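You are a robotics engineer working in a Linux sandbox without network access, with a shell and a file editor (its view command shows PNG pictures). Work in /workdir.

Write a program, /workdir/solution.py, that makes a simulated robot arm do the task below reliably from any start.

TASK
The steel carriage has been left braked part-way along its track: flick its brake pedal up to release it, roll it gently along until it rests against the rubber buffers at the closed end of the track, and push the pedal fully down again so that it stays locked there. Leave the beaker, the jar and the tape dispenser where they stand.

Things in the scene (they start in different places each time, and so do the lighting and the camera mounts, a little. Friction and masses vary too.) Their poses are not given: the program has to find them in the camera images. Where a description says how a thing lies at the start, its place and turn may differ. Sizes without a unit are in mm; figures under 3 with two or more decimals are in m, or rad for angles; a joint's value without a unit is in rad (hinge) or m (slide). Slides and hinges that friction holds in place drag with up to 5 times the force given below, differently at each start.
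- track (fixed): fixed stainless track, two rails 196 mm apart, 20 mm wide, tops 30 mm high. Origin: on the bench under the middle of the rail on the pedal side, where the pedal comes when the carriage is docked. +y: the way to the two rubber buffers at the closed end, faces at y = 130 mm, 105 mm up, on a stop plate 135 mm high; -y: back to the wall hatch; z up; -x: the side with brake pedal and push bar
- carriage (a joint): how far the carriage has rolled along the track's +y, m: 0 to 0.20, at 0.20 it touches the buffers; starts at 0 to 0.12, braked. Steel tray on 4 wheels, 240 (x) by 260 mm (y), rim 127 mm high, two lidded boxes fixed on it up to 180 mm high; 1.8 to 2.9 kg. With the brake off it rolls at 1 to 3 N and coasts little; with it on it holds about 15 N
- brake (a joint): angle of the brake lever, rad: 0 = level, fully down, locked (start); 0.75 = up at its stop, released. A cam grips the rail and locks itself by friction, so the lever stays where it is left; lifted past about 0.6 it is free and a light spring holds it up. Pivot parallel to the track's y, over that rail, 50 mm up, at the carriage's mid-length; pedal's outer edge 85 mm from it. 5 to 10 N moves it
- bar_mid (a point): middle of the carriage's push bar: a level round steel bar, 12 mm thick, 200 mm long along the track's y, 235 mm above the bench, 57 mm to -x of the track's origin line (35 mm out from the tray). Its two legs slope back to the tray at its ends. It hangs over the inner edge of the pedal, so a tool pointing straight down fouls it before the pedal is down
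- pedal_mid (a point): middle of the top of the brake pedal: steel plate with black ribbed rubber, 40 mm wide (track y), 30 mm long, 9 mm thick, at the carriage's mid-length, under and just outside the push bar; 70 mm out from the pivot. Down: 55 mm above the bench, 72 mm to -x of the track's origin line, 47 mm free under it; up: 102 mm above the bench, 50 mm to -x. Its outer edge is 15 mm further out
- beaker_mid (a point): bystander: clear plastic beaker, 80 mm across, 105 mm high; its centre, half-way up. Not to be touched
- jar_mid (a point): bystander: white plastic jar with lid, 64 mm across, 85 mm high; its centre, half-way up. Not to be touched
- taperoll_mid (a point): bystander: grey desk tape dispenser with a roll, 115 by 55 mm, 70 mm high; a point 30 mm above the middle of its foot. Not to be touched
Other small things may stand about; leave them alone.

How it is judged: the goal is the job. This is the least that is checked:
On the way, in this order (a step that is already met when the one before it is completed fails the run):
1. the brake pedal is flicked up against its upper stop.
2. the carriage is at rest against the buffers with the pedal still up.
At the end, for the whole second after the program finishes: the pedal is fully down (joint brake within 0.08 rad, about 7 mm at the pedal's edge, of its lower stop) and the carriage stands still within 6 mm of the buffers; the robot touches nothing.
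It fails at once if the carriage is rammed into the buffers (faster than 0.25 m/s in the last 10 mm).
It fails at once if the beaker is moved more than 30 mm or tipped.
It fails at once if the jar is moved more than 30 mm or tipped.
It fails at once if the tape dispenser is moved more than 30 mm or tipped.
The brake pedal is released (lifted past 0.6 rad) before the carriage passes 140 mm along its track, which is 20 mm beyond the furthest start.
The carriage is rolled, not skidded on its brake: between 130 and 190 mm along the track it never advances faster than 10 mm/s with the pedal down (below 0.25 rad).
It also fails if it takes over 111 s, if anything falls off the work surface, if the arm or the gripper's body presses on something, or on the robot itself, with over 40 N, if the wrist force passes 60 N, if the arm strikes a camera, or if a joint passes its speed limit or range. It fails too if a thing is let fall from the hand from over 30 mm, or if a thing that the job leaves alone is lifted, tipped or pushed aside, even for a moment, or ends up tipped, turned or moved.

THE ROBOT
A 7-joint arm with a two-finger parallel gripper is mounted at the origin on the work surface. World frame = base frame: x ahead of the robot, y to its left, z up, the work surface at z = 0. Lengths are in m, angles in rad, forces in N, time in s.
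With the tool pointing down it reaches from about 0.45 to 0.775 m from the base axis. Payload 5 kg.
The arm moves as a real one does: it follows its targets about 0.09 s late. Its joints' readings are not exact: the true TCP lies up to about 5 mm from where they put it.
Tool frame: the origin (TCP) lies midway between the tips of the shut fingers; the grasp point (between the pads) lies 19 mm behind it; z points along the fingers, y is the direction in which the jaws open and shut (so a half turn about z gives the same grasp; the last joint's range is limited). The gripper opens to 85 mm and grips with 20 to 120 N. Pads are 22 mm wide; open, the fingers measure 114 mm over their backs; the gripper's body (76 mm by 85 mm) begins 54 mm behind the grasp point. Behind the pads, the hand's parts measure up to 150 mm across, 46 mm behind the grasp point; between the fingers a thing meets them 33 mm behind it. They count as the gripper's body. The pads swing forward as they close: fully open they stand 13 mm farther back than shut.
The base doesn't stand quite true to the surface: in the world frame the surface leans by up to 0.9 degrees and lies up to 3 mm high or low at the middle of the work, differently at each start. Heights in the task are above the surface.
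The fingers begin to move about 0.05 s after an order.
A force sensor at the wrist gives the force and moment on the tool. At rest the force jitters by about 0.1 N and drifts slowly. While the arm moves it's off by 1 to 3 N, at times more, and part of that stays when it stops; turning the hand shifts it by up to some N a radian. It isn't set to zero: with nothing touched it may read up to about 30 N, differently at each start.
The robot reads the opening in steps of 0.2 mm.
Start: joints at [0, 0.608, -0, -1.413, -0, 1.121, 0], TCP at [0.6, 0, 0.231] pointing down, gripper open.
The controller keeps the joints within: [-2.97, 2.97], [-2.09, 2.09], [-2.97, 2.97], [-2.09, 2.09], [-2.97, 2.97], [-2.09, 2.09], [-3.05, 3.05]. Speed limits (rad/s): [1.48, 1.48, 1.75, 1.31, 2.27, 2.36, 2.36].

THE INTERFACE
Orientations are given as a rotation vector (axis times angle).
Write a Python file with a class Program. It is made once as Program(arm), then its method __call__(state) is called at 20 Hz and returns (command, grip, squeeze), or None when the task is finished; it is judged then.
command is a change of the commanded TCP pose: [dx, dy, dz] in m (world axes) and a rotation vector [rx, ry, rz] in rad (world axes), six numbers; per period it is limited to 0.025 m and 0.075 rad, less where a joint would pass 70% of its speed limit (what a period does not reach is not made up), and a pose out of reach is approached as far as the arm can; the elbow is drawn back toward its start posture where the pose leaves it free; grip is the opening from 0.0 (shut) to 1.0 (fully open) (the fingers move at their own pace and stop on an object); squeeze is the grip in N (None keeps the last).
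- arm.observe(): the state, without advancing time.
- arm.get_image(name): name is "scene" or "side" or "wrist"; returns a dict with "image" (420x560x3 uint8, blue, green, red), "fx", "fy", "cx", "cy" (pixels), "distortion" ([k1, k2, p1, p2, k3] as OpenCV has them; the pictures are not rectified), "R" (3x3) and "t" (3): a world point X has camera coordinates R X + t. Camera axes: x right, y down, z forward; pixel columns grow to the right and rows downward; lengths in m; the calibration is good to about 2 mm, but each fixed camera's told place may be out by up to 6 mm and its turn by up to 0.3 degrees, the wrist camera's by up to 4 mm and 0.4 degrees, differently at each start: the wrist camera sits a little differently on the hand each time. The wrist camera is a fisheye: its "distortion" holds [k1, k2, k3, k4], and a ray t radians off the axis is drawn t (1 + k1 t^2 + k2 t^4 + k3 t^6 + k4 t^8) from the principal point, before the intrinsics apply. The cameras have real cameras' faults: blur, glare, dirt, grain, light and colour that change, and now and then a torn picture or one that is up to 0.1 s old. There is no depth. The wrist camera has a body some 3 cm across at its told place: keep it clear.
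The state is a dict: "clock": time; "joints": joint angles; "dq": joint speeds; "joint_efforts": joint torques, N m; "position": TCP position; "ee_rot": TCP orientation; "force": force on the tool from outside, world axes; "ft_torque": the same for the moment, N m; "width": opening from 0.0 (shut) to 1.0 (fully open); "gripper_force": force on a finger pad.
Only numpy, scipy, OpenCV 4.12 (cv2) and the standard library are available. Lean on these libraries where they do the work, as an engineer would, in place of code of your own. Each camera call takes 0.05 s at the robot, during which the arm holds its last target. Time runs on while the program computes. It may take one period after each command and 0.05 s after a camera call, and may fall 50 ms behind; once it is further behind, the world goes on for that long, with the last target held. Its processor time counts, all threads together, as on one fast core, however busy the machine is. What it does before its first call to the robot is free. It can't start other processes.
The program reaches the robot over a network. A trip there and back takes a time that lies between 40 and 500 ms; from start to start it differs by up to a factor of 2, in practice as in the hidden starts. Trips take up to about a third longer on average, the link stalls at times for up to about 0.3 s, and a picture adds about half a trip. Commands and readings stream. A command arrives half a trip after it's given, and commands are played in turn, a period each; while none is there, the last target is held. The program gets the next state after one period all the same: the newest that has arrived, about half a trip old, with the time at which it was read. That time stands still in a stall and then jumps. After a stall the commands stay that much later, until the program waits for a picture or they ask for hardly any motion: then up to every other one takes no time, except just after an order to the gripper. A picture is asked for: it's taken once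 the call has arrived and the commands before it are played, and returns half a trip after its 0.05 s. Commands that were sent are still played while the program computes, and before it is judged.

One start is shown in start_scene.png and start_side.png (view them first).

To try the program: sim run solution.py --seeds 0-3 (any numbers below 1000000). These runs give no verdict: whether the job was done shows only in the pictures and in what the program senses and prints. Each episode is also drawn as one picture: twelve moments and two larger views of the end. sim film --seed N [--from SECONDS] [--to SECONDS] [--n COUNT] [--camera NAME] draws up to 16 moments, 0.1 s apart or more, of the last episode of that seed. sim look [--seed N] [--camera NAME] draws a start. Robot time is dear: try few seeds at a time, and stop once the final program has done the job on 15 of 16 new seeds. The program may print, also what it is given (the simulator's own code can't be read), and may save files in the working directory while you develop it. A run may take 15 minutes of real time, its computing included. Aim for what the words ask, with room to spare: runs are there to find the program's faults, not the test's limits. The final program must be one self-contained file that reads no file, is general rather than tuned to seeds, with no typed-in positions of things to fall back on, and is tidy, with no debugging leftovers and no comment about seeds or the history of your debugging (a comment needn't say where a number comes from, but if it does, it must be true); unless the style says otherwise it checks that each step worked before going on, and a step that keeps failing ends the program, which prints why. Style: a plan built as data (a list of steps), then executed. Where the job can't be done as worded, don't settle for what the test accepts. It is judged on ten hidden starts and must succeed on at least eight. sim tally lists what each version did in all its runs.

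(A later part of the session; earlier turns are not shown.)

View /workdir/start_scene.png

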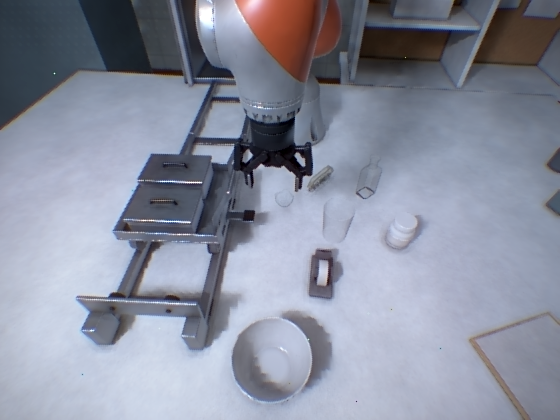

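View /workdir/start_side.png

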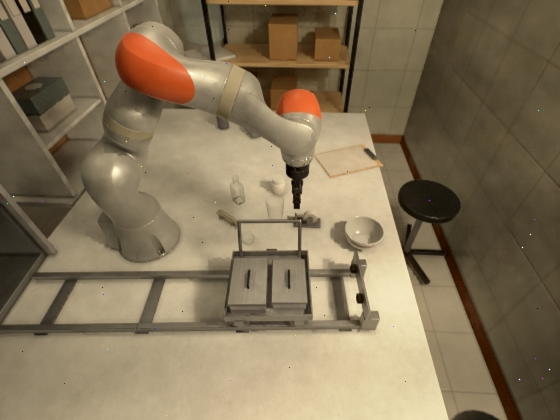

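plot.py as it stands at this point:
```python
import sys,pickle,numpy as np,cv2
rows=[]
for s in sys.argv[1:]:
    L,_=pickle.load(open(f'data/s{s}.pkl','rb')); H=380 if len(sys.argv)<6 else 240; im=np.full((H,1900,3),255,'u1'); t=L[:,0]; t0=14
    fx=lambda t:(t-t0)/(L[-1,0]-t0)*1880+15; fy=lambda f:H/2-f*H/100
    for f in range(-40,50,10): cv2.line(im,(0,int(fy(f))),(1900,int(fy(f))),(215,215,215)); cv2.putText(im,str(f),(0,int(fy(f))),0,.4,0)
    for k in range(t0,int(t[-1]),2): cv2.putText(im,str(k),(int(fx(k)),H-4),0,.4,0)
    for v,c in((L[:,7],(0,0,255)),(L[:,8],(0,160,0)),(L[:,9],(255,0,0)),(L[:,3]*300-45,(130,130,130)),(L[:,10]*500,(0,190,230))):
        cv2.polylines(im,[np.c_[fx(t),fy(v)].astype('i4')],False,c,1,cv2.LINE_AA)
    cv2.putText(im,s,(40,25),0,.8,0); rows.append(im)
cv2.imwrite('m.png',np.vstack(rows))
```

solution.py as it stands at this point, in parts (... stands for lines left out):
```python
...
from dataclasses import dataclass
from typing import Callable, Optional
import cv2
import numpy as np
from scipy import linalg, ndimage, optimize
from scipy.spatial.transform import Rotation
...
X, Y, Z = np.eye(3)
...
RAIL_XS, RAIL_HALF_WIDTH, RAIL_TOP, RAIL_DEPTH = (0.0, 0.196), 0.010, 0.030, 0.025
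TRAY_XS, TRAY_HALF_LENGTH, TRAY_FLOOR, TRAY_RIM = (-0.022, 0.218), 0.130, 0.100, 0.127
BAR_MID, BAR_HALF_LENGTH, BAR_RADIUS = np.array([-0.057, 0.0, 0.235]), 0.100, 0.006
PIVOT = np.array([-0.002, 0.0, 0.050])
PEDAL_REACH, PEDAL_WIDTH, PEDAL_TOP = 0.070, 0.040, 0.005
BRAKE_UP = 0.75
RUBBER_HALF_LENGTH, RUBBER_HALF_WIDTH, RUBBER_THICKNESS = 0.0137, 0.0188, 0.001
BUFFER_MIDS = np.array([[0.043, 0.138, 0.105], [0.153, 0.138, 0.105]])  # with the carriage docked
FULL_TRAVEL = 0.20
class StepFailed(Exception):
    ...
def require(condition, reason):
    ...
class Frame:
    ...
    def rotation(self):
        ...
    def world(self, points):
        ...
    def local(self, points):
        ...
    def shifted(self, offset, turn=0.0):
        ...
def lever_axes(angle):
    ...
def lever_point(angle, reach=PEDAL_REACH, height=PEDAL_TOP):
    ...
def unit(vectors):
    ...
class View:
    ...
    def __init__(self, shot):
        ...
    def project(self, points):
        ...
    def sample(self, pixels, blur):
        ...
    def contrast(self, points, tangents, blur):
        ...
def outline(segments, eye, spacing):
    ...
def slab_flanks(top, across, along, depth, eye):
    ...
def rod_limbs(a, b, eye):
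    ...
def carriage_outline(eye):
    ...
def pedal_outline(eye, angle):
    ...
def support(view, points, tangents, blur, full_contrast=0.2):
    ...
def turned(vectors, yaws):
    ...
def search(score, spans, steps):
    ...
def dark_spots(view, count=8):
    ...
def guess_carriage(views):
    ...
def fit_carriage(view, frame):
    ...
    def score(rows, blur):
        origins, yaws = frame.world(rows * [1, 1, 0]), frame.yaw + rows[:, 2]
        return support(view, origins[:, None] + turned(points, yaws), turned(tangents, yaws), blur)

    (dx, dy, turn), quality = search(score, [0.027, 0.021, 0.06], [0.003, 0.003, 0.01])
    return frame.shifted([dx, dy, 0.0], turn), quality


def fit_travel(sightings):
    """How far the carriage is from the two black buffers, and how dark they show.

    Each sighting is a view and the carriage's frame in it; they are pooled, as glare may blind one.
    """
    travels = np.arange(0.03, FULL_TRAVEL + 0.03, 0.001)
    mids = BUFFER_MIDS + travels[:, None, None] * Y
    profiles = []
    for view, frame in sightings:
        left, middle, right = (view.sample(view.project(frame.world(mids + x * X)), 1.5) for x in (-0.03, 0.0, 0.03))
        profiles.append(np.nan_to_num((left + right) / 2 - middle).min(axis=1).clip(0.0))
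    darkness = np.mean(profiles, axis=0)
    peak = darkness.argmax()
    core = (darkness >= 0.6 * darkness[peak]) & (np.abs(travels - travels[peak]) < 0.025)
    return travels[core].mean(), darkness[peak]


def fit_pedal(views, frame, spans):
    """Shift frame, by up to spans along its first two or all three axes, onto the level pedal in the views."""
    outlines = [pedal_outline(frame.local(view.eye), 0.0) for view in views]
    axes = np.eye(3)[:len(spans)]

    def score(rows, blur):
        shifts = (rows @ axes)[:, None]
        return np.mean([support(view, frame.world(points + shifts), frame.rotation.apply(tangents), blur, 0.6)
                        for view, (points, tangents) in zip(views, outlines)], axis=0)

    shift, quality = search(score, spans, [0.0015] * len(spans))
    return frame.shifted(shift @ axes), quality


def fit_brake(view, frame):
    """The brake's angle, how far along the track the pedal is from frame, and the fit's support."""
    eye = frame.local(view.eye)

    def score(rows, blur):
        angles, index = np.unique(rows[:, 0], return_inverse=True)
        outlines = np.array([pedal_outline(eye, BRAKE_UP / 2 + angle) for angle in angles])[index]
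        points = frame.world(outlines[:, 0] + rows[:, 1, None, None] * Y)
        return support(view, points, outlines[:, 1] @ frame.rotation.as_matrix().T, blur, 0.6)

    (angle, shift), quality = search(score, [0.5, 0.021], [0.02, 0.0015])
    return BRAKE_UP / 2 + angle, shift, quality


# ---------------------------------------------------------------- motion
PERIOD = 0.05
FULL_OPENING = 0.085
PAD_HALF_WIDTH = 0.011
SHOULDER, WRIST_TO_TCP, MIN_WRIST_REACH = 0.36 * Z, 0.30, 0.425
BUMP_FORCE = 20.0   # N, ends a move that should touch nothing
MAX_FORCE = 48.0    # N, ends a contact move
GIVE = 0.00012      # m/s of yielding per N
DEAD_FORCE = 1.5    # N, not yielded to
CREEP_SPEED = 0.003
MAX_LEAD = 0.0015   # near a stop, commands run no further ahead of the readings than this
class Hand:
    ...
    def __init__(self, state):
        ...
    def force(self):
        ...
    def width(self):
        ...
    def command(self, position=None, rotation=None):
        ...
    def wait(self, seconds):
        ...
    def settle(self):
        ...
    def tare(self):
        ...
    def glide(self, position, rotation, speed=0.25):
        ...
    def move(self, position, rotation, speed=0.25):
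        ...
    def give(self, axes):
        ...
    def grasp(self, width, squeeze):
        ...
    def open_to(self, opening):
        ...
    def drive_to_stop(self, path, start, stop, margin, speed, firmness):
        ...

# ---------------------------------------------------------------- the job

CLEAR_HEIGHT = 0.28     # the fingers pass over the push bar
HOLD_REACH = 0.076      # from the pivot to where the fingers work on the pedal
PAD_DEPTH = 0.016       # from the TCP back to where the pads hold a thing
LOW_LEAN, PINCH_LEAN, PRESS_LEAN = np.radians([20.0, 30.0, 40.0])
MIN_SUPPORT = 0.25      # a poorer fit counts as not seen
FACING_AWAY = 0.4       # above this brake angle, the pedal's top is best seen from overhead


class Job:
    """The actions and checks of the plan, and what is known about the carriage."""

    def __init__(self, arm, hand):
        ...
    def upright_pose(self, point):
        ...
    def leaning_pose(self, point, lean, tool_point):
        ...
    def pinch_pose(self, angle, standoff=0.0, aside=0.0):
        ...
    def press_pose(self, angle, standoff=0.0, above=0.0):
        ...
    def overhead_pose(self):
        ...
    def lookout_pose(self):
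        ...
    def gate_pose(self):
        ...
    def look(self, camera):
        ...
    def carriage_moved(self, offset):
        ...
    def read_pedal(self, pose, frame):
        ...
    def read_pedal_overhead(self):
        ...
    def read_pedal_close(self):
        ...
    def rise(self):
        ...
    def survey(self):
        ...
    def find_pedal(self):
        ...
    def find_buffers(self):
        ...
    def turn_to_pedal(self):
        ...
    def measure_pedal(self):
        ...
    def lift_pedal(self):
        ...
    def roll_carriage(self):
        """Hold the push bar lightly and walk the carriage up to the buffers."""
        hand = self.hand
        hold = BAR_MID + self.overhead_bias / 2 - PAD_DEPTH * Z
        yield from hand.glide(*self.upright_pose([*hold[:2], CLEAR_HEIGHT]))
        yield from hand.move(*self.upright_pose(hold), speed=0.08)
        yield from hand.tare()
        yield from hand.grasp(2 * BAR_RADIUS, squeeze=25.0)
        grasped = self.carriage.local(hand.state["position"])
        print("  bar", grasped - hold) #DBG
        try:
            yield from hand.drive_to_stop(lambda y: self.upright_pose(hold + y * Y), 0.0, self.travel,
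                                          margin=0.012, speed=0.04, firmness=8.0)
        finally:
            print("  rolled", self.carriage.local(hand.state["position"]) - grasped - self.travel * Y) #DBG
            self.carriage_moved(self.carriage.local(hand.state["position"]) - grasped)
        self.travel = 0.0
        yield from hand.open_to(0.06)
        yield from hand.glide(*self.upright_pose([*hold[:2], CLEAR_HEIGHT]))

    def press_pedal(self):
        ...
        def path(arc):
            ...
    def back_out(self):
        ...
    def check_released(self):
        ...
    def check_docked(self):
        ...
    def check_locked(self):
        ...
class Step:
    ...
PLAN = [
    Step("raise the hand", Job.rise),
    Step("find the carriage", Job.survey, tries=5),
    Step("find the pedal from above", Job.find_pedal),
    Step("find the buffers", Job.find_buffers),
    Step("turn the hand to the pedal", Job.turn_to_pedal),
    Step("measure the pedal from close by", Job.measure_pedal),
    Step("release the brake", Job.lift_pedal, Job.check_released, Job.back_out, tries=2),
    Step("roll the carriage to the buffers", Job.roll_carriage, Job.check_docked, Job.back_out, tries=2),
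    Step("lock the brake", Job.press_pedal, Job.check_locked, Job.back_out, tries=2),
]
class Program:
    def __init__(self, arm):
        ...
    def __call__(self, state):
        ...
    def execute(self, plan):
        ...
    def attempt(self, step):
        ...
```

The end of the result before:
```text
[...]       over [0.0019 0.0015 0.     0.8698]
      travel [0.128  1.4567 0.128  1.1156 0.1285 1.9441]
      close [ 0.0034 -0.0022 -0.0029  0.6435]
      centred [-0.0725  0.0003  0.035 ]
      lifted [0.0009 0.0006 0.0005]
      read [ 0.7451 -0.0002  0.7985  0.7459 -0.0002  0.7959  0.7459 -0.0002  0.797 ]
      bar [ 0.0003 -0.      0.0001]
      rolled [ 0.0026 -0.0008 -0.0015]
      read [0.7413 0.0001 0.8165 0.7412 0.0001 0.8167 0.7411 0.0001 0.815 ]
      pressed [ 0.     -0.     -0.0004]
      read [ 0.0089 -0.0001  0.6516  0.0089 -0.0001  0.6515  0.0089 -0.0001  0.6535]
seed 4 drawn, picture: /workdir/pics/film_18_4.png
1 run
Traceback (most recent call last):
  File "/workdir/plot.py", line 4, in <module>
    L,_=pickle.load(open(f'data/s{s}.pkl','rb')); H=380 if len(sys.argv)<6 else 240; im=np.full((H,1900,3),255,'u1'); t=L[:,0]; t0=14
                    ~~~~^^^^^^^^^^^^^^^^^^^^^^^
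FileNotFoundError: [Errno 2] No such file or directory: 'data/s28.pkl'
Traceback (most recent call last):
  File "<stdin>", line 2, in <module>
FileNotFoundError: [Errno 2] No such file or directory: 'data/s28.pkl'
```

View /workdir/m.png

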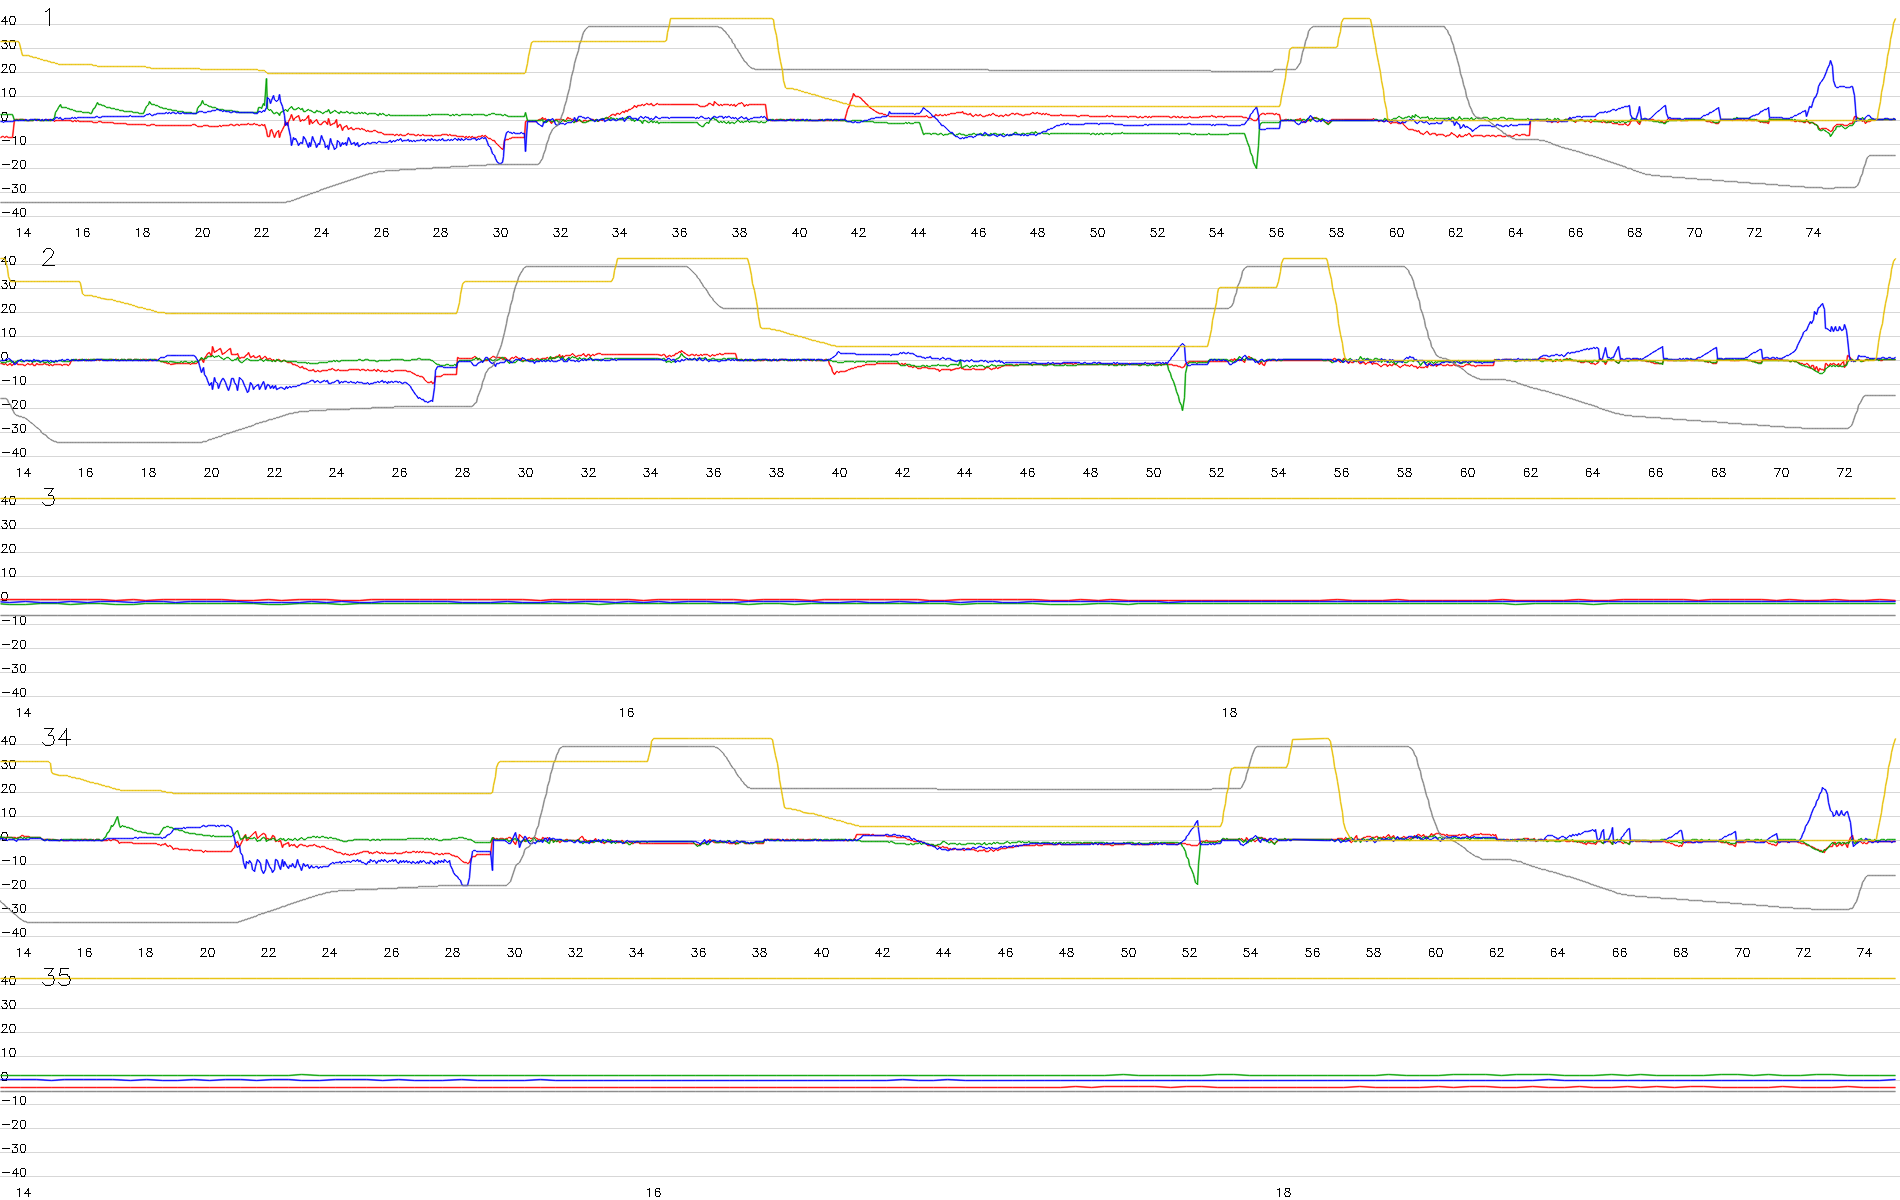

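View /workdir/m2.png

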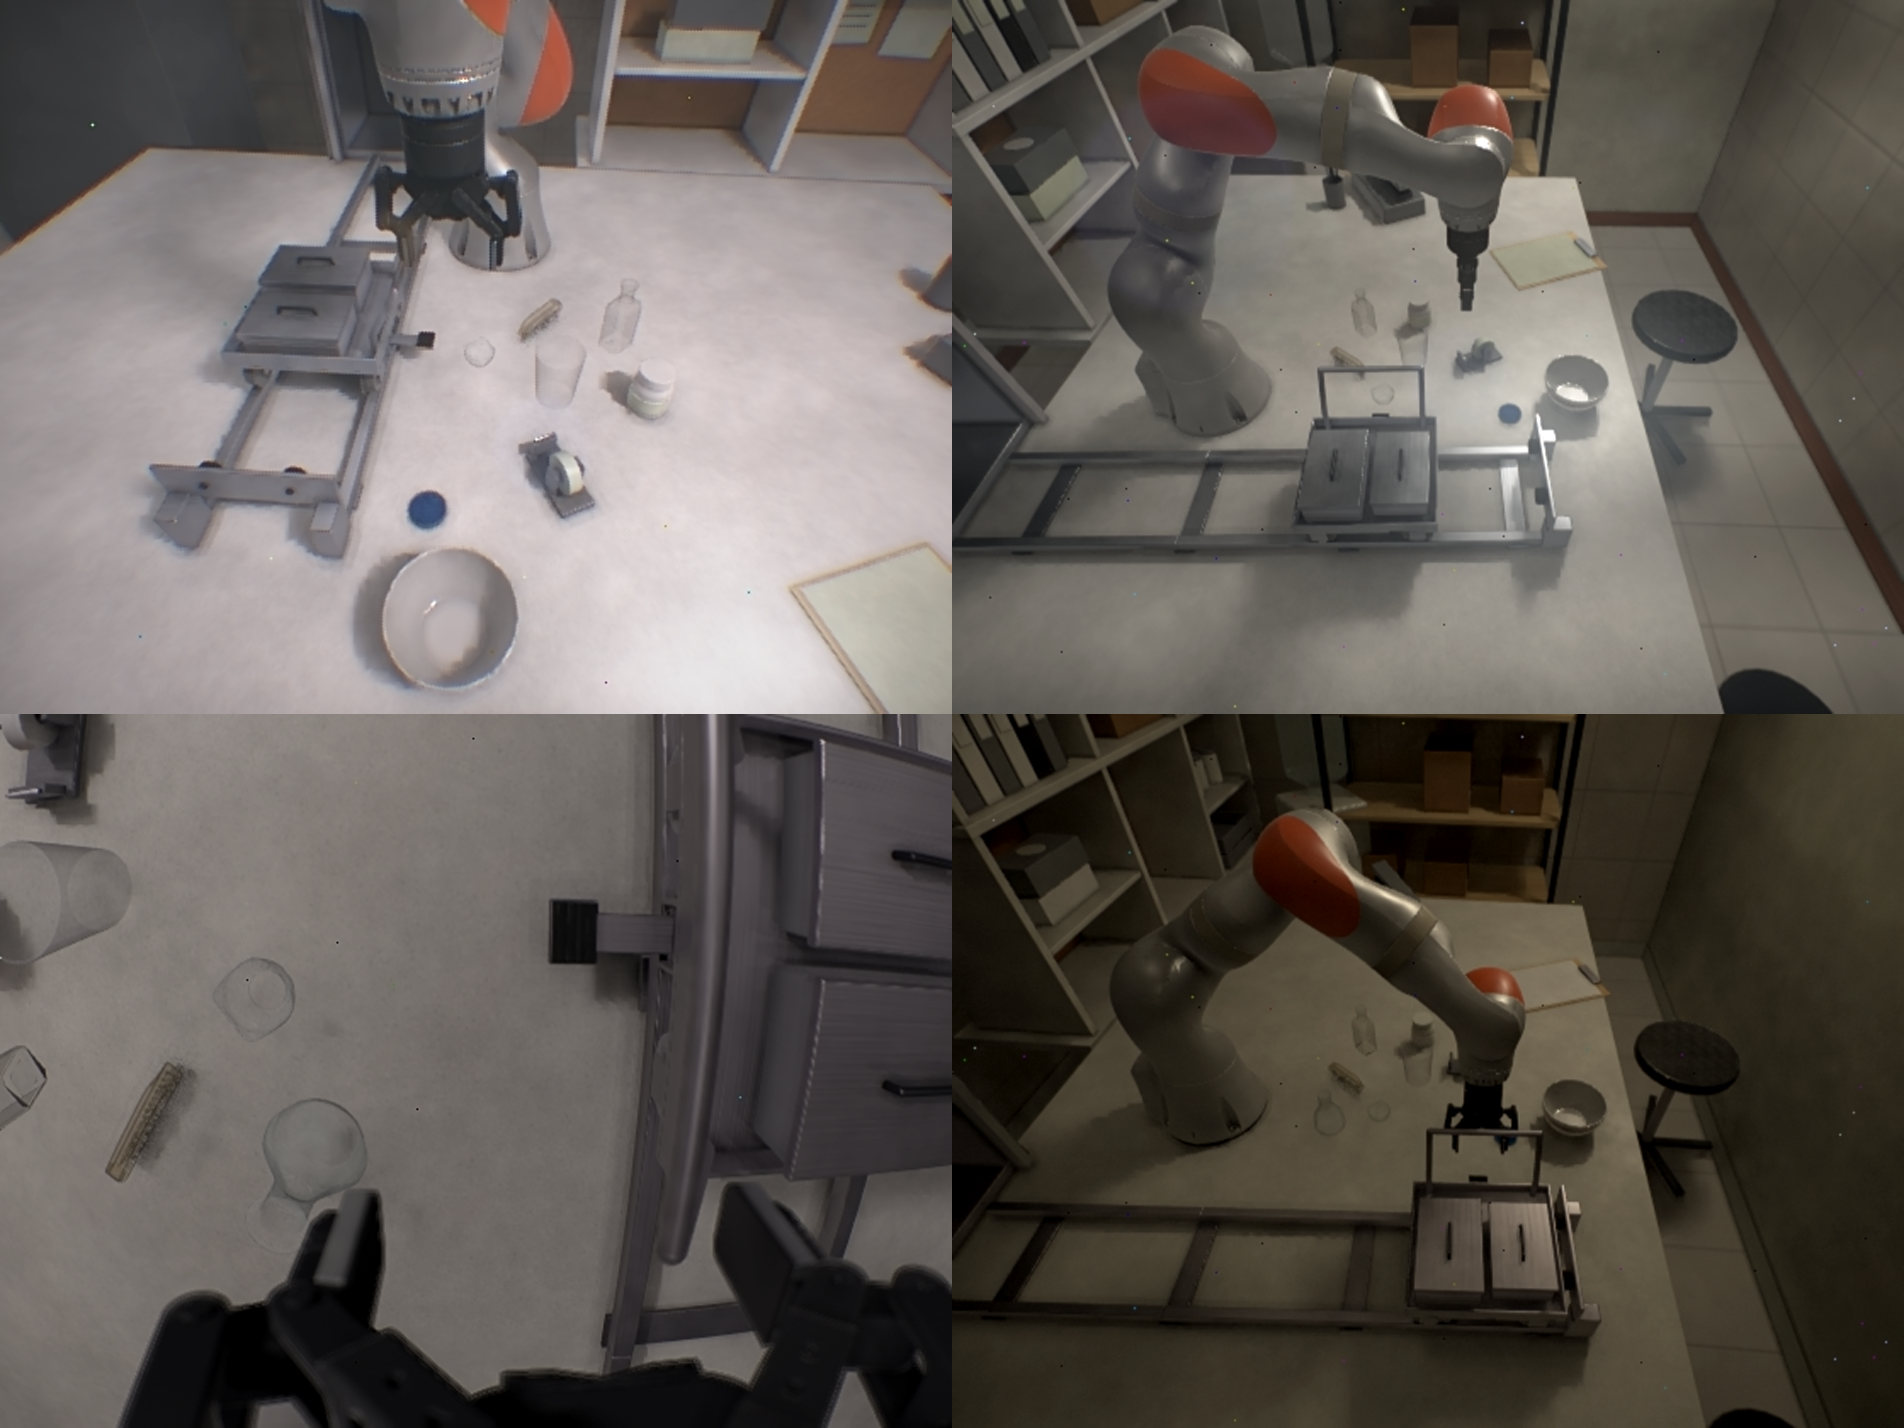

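```bash
cd /workdir; sed -i '/side = self.look("side"); f, q/d' solution.py; set -- $(ls -tr data/r_*.pkl); echo $@; mv $1 data/s28.pkl; mv $2 data/s29.pkl; mv $3 data/s4.pkl; python3 plot.py 28 29 4; python3 - <<'E'
import pickle
from solution import *
R=[]
for s,tr in((28,.194),(29,.1852),(4,.1272)):
    I=pickle.load(open(f'data/s{s}.pkl','rb'))[1]; v=View(I[6][1]); f=Frame(*I[6][3])
    for p in v.project(f.world(BUFFER_MIDS+tr*Y)): cv2.circle(I[6][1]['image'],tuple(p.round().astype(int).tolist()),2,(0,0,255),-1)
    R.append(np.hstack([I[k][1]['image'] for k in(4,6,10)]))
cv2.imwrite('m2.png',np.vstack(R))
E
```

View /workdir/m2.png

View /workdir/m.png

```text
data/r_736494.pkl data/r_578767.pkl data/r_875462.pkl
```

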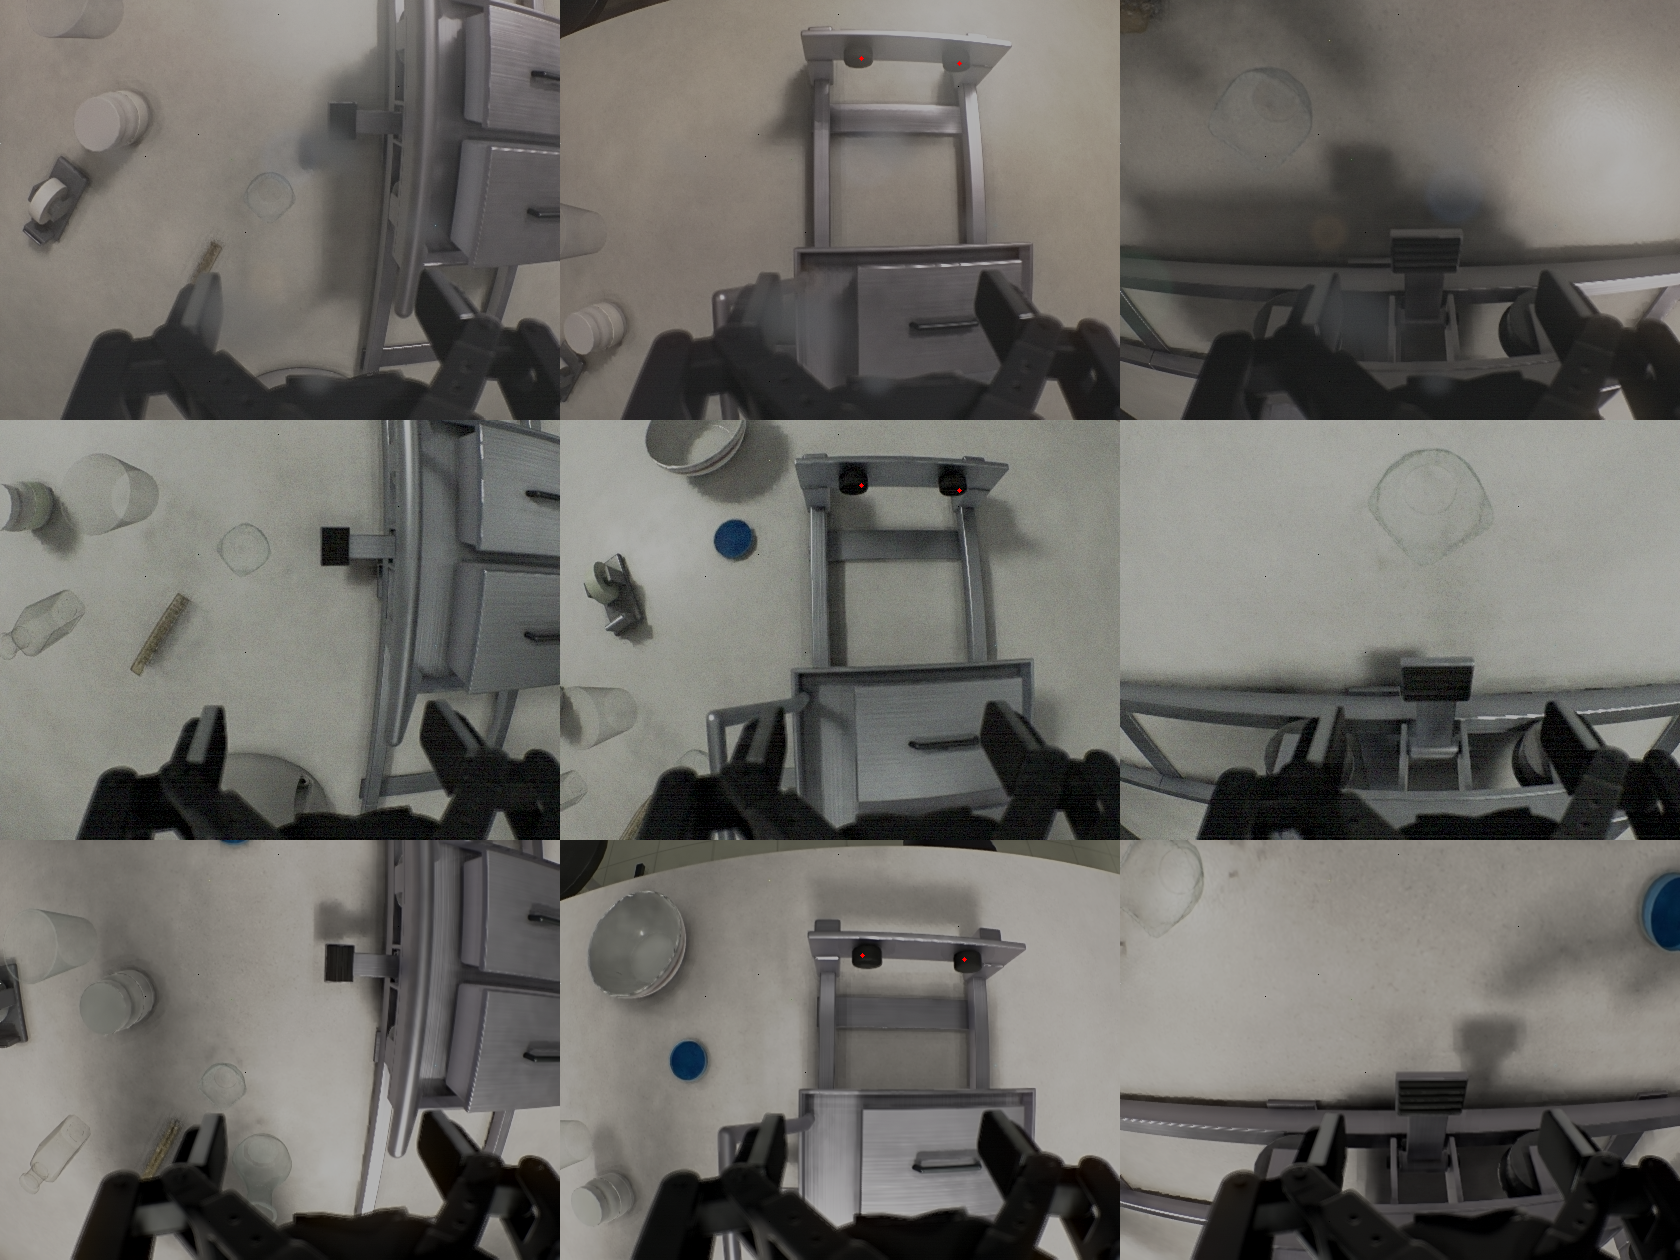

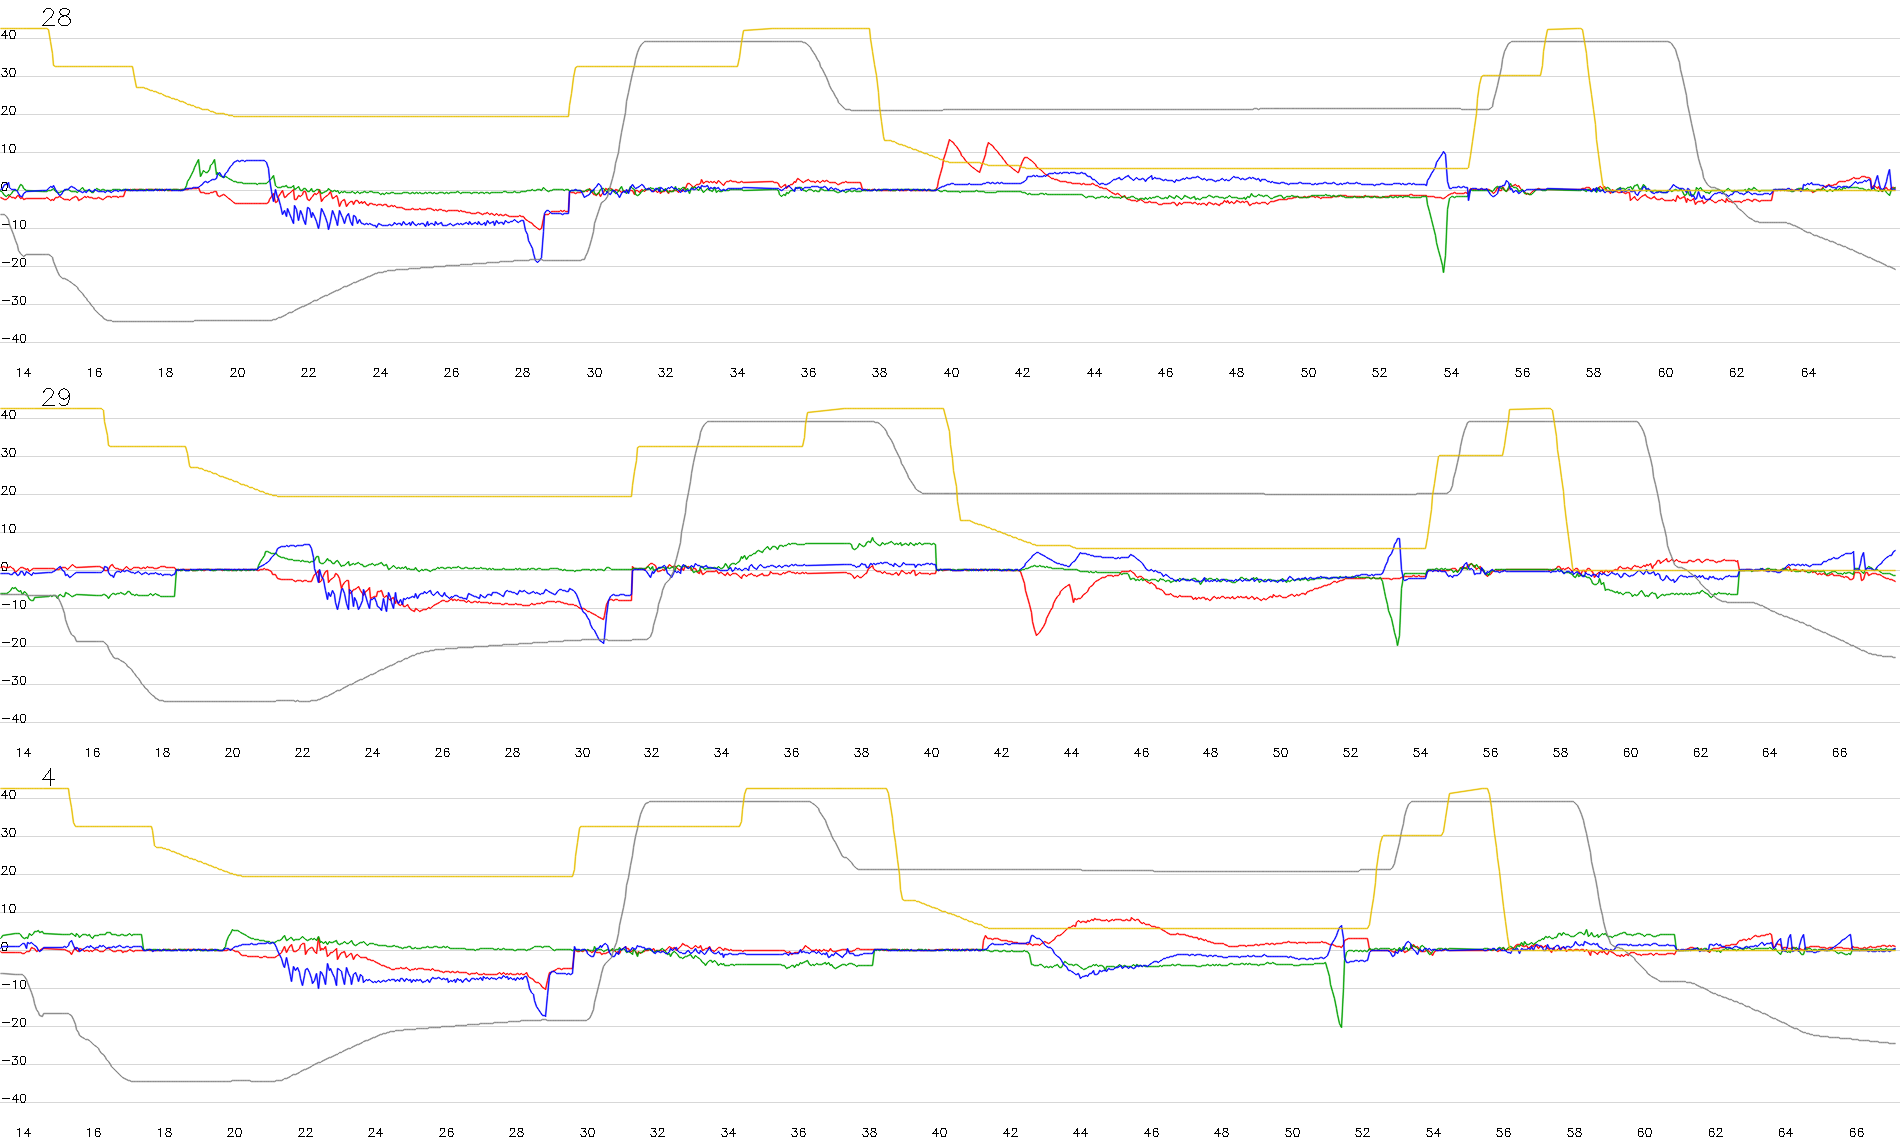

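```bash
cd /workdir; python3 - <<'E'
s=open('solution.py').read()
def rep(a,b):
    global s
    assert s.count(a)==1,a
    s=s.replace(a,b)
def between(a,b,new):
    global s
    s=s[:s.index(a)]+new+s[s.index(b):]
between('def fit_travel','def fit_brake','''def fit_travel(sightings):
    """How far the carriage is from the two black buffers, and how dark they show.

    Each sighting is a view and the carriage's frame in it; they are pooled, as glare may blind one.
    """
    travels = np.arange(0.03, FULL_TRAVEL + 0.03, 0.001)
    asides = np.linspace(-0.009, 0.009, 7)
    mids = BUFFER_MIDS + travels[:, None, None, None] * Y + asides[:, None, None] * X
    profiles = []
    for view, frame in sightings:
        left, middle, right = (view.sample(view.project(frame.world(mids + x * X)), 1.5) for x in (-0.025, 0.0, 0.025))
        paler_buffer = np.nan_to_num(np.minimum(left, right) - middle).min(axis=2)
        profiles.append(paler_buffer.max(axis=1).clip(0.0))
    darkness = np.mean(profiles, axis=0)
    peak = darkness.argmax()
    core = (darkness >= 0.5 * darkness[peak]) & (np.abs(travels - travels[peak]) < 0.025)
    return travels[core].mean(), darkness[peak]


def pedal_contrast(view, frame):
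    """The contrast to expect at the pedal's edge, from the picture around it: haze lowers both."""
    patch = lever_point(0.0) + np.mgrid[-0.03:0.04:0.002, -0.03:0.03:0.002, 0:1].reshape(3, -1).T
    values = np.nan_to_num(view.sample(view.project(frame.world(patch)), 1.5))
    return np.clip(0.5 * np.ptp(np.percentile(values, [5, 75])), 0.15, 0.6)


def fit_pedal(views, frame, spans):
    """Shift frame, by up to spans along its first two or all three axes, onto the level pedal in the views."""
    models = [(view, *pedal_outline(frame.local(view.eye), 0.0), pedal_contrast(view, frame)) for view in views]
    axes = np.eye(3)[:len(spans)]

    def score(rows, blur):
        shifts = (rows @ axes)[:, None]
        return np.mean([support(view, frame.world(points + shifts), frame.rotation.apply(tangents), blur, contrast)
                        for view, points, tangents, contrast in models], axis=0)

    shift, quality = search(score, spans, [0.0015] * len(spans))
    return frame.shifted(shift @ axes), quality


''')
rep("    eye = frame.local(view.eye)\n","    eye, contrast = frame.local(view.eye), pedal_contrast(view, frame)\n")
rep(".T, blur, 0.6)",".T, blur, contrast)")
rep("margin=0.012","margin=0.016")
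rep("MIN_SUPPORT = 0.25 ","MIN_SUPPORT = 0.30 ")
open('solution.py','w').write(s)
E
cat > t5.py <<'E'
import pickle
from solution import *
np.set_printoptions(precision=4,suppress=True,linewidth=170)
for s,tr in((1,.1635),(2,.1286),(34,.143),(3,.1887),(35,.1882),(25,.2007),(28,.196),(29,.1852),(4,.1272)):
    I=pickle.load(open(f'data/s{s}.pkl','rb'))[1]; new=s in(28,29,4); k=6+2*new; V=[View(x[1]) for x in I]
    g=Frame(*I[4][3]); fs,_=fit_carriage(V[1],g); a,qa=fit_pedal(V[4:6],g,[.024,.024]); b,qb=fit_pedal(V[k:k+3],a,[.015,.012,.012])
    t=fit_travel([(V[1],fs)]); tw=fit_travel([(V[6],a)]) if new else (tr,0)
    print(s,np.r_[t[0]-tr,t[1],tw[0]-tr,tw[1]],np.r_[qa,a.local(b.origin),qb],np.array(fit_brake(V[k+3],a)),np.array(fit_brake(V[4],a)),'false',np.r_[fit_pedal(V[4:6],g.shifted([0,.07,0]),[.024,.024])[1]])
E
python3 t5.py
```

```text
1 [-0.002   1.2522  0.      0.    ] [ 0.8752  0.0065 -0.0031 -0.0013  0.7184] [0.7442 0.0002 0.8781] [-0.001  -0.      0.8751] false [0.0144]
2 [0.0014 1.7655 0.     0.    ] [ 0.8048  0.0035  0.0018 -0.0044  0.7389] [0.7385 0.0002 0.8035] [-0.0039 -0.      0.8093] false [0.0246]
34 [-0.0005  0.6391  0.      0.    ] [ 0.8558  0.0048 -0.001  -0.0036  0.7269] [ 0.7402 -0.001   0.7549] [-0.0034 -0.0001  0.835 ] false [0.2126]
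3 [0.0048 1.6626 0.     0.    ] [ 0.864   0.0023 -0.0028 -0.0053  0.739 ] [ 0.7441 -0.0002  0.8506] [-0.0045 -0.      0.8644] false [0.0391]
35 [-0.0017  0.9922  0.      0.    ] [ 0.8414  0.0065  0.0007 -0.0045  0.6722] [ 0.7557 -0.0003  0.7721] [-0.0015 -0.      0.779 ] false [0.0695]
25 [0.0048 1.4309 0.     0.    ] [ 0.8596  0.0066 -0.0035  0.0002  0.7416] [0.7497 0.0009 0.7002] [-0.0055 -0.      0.8378] false [0.0684]
28 [0.002  0.7619 0.001  0.2338] [ 0.623   0.0008 -0.0059 -0.0023  0.7429] [ 0.7439 -0.0024  0.5476] [-0.0015  0.      0.6421] false [0.0572]
29 [0.0223 0.0519 0.0078 1.44  ] [0.8861 0.0015 0.0007 0.0038 0.7118] [0.7471 0.0003 0.8681] [ 0.0019 -0.0001  0.8911] false [0.0454]
4 [0.0013 1.6353 0.0008 1.0571] [ 0.8698  0.0034 -0.0022 -0.0029  0.6687] [ 0.7451 -0.0002  0.7985] [-0.0032 -0.      0.8693] false [0.2858]
```

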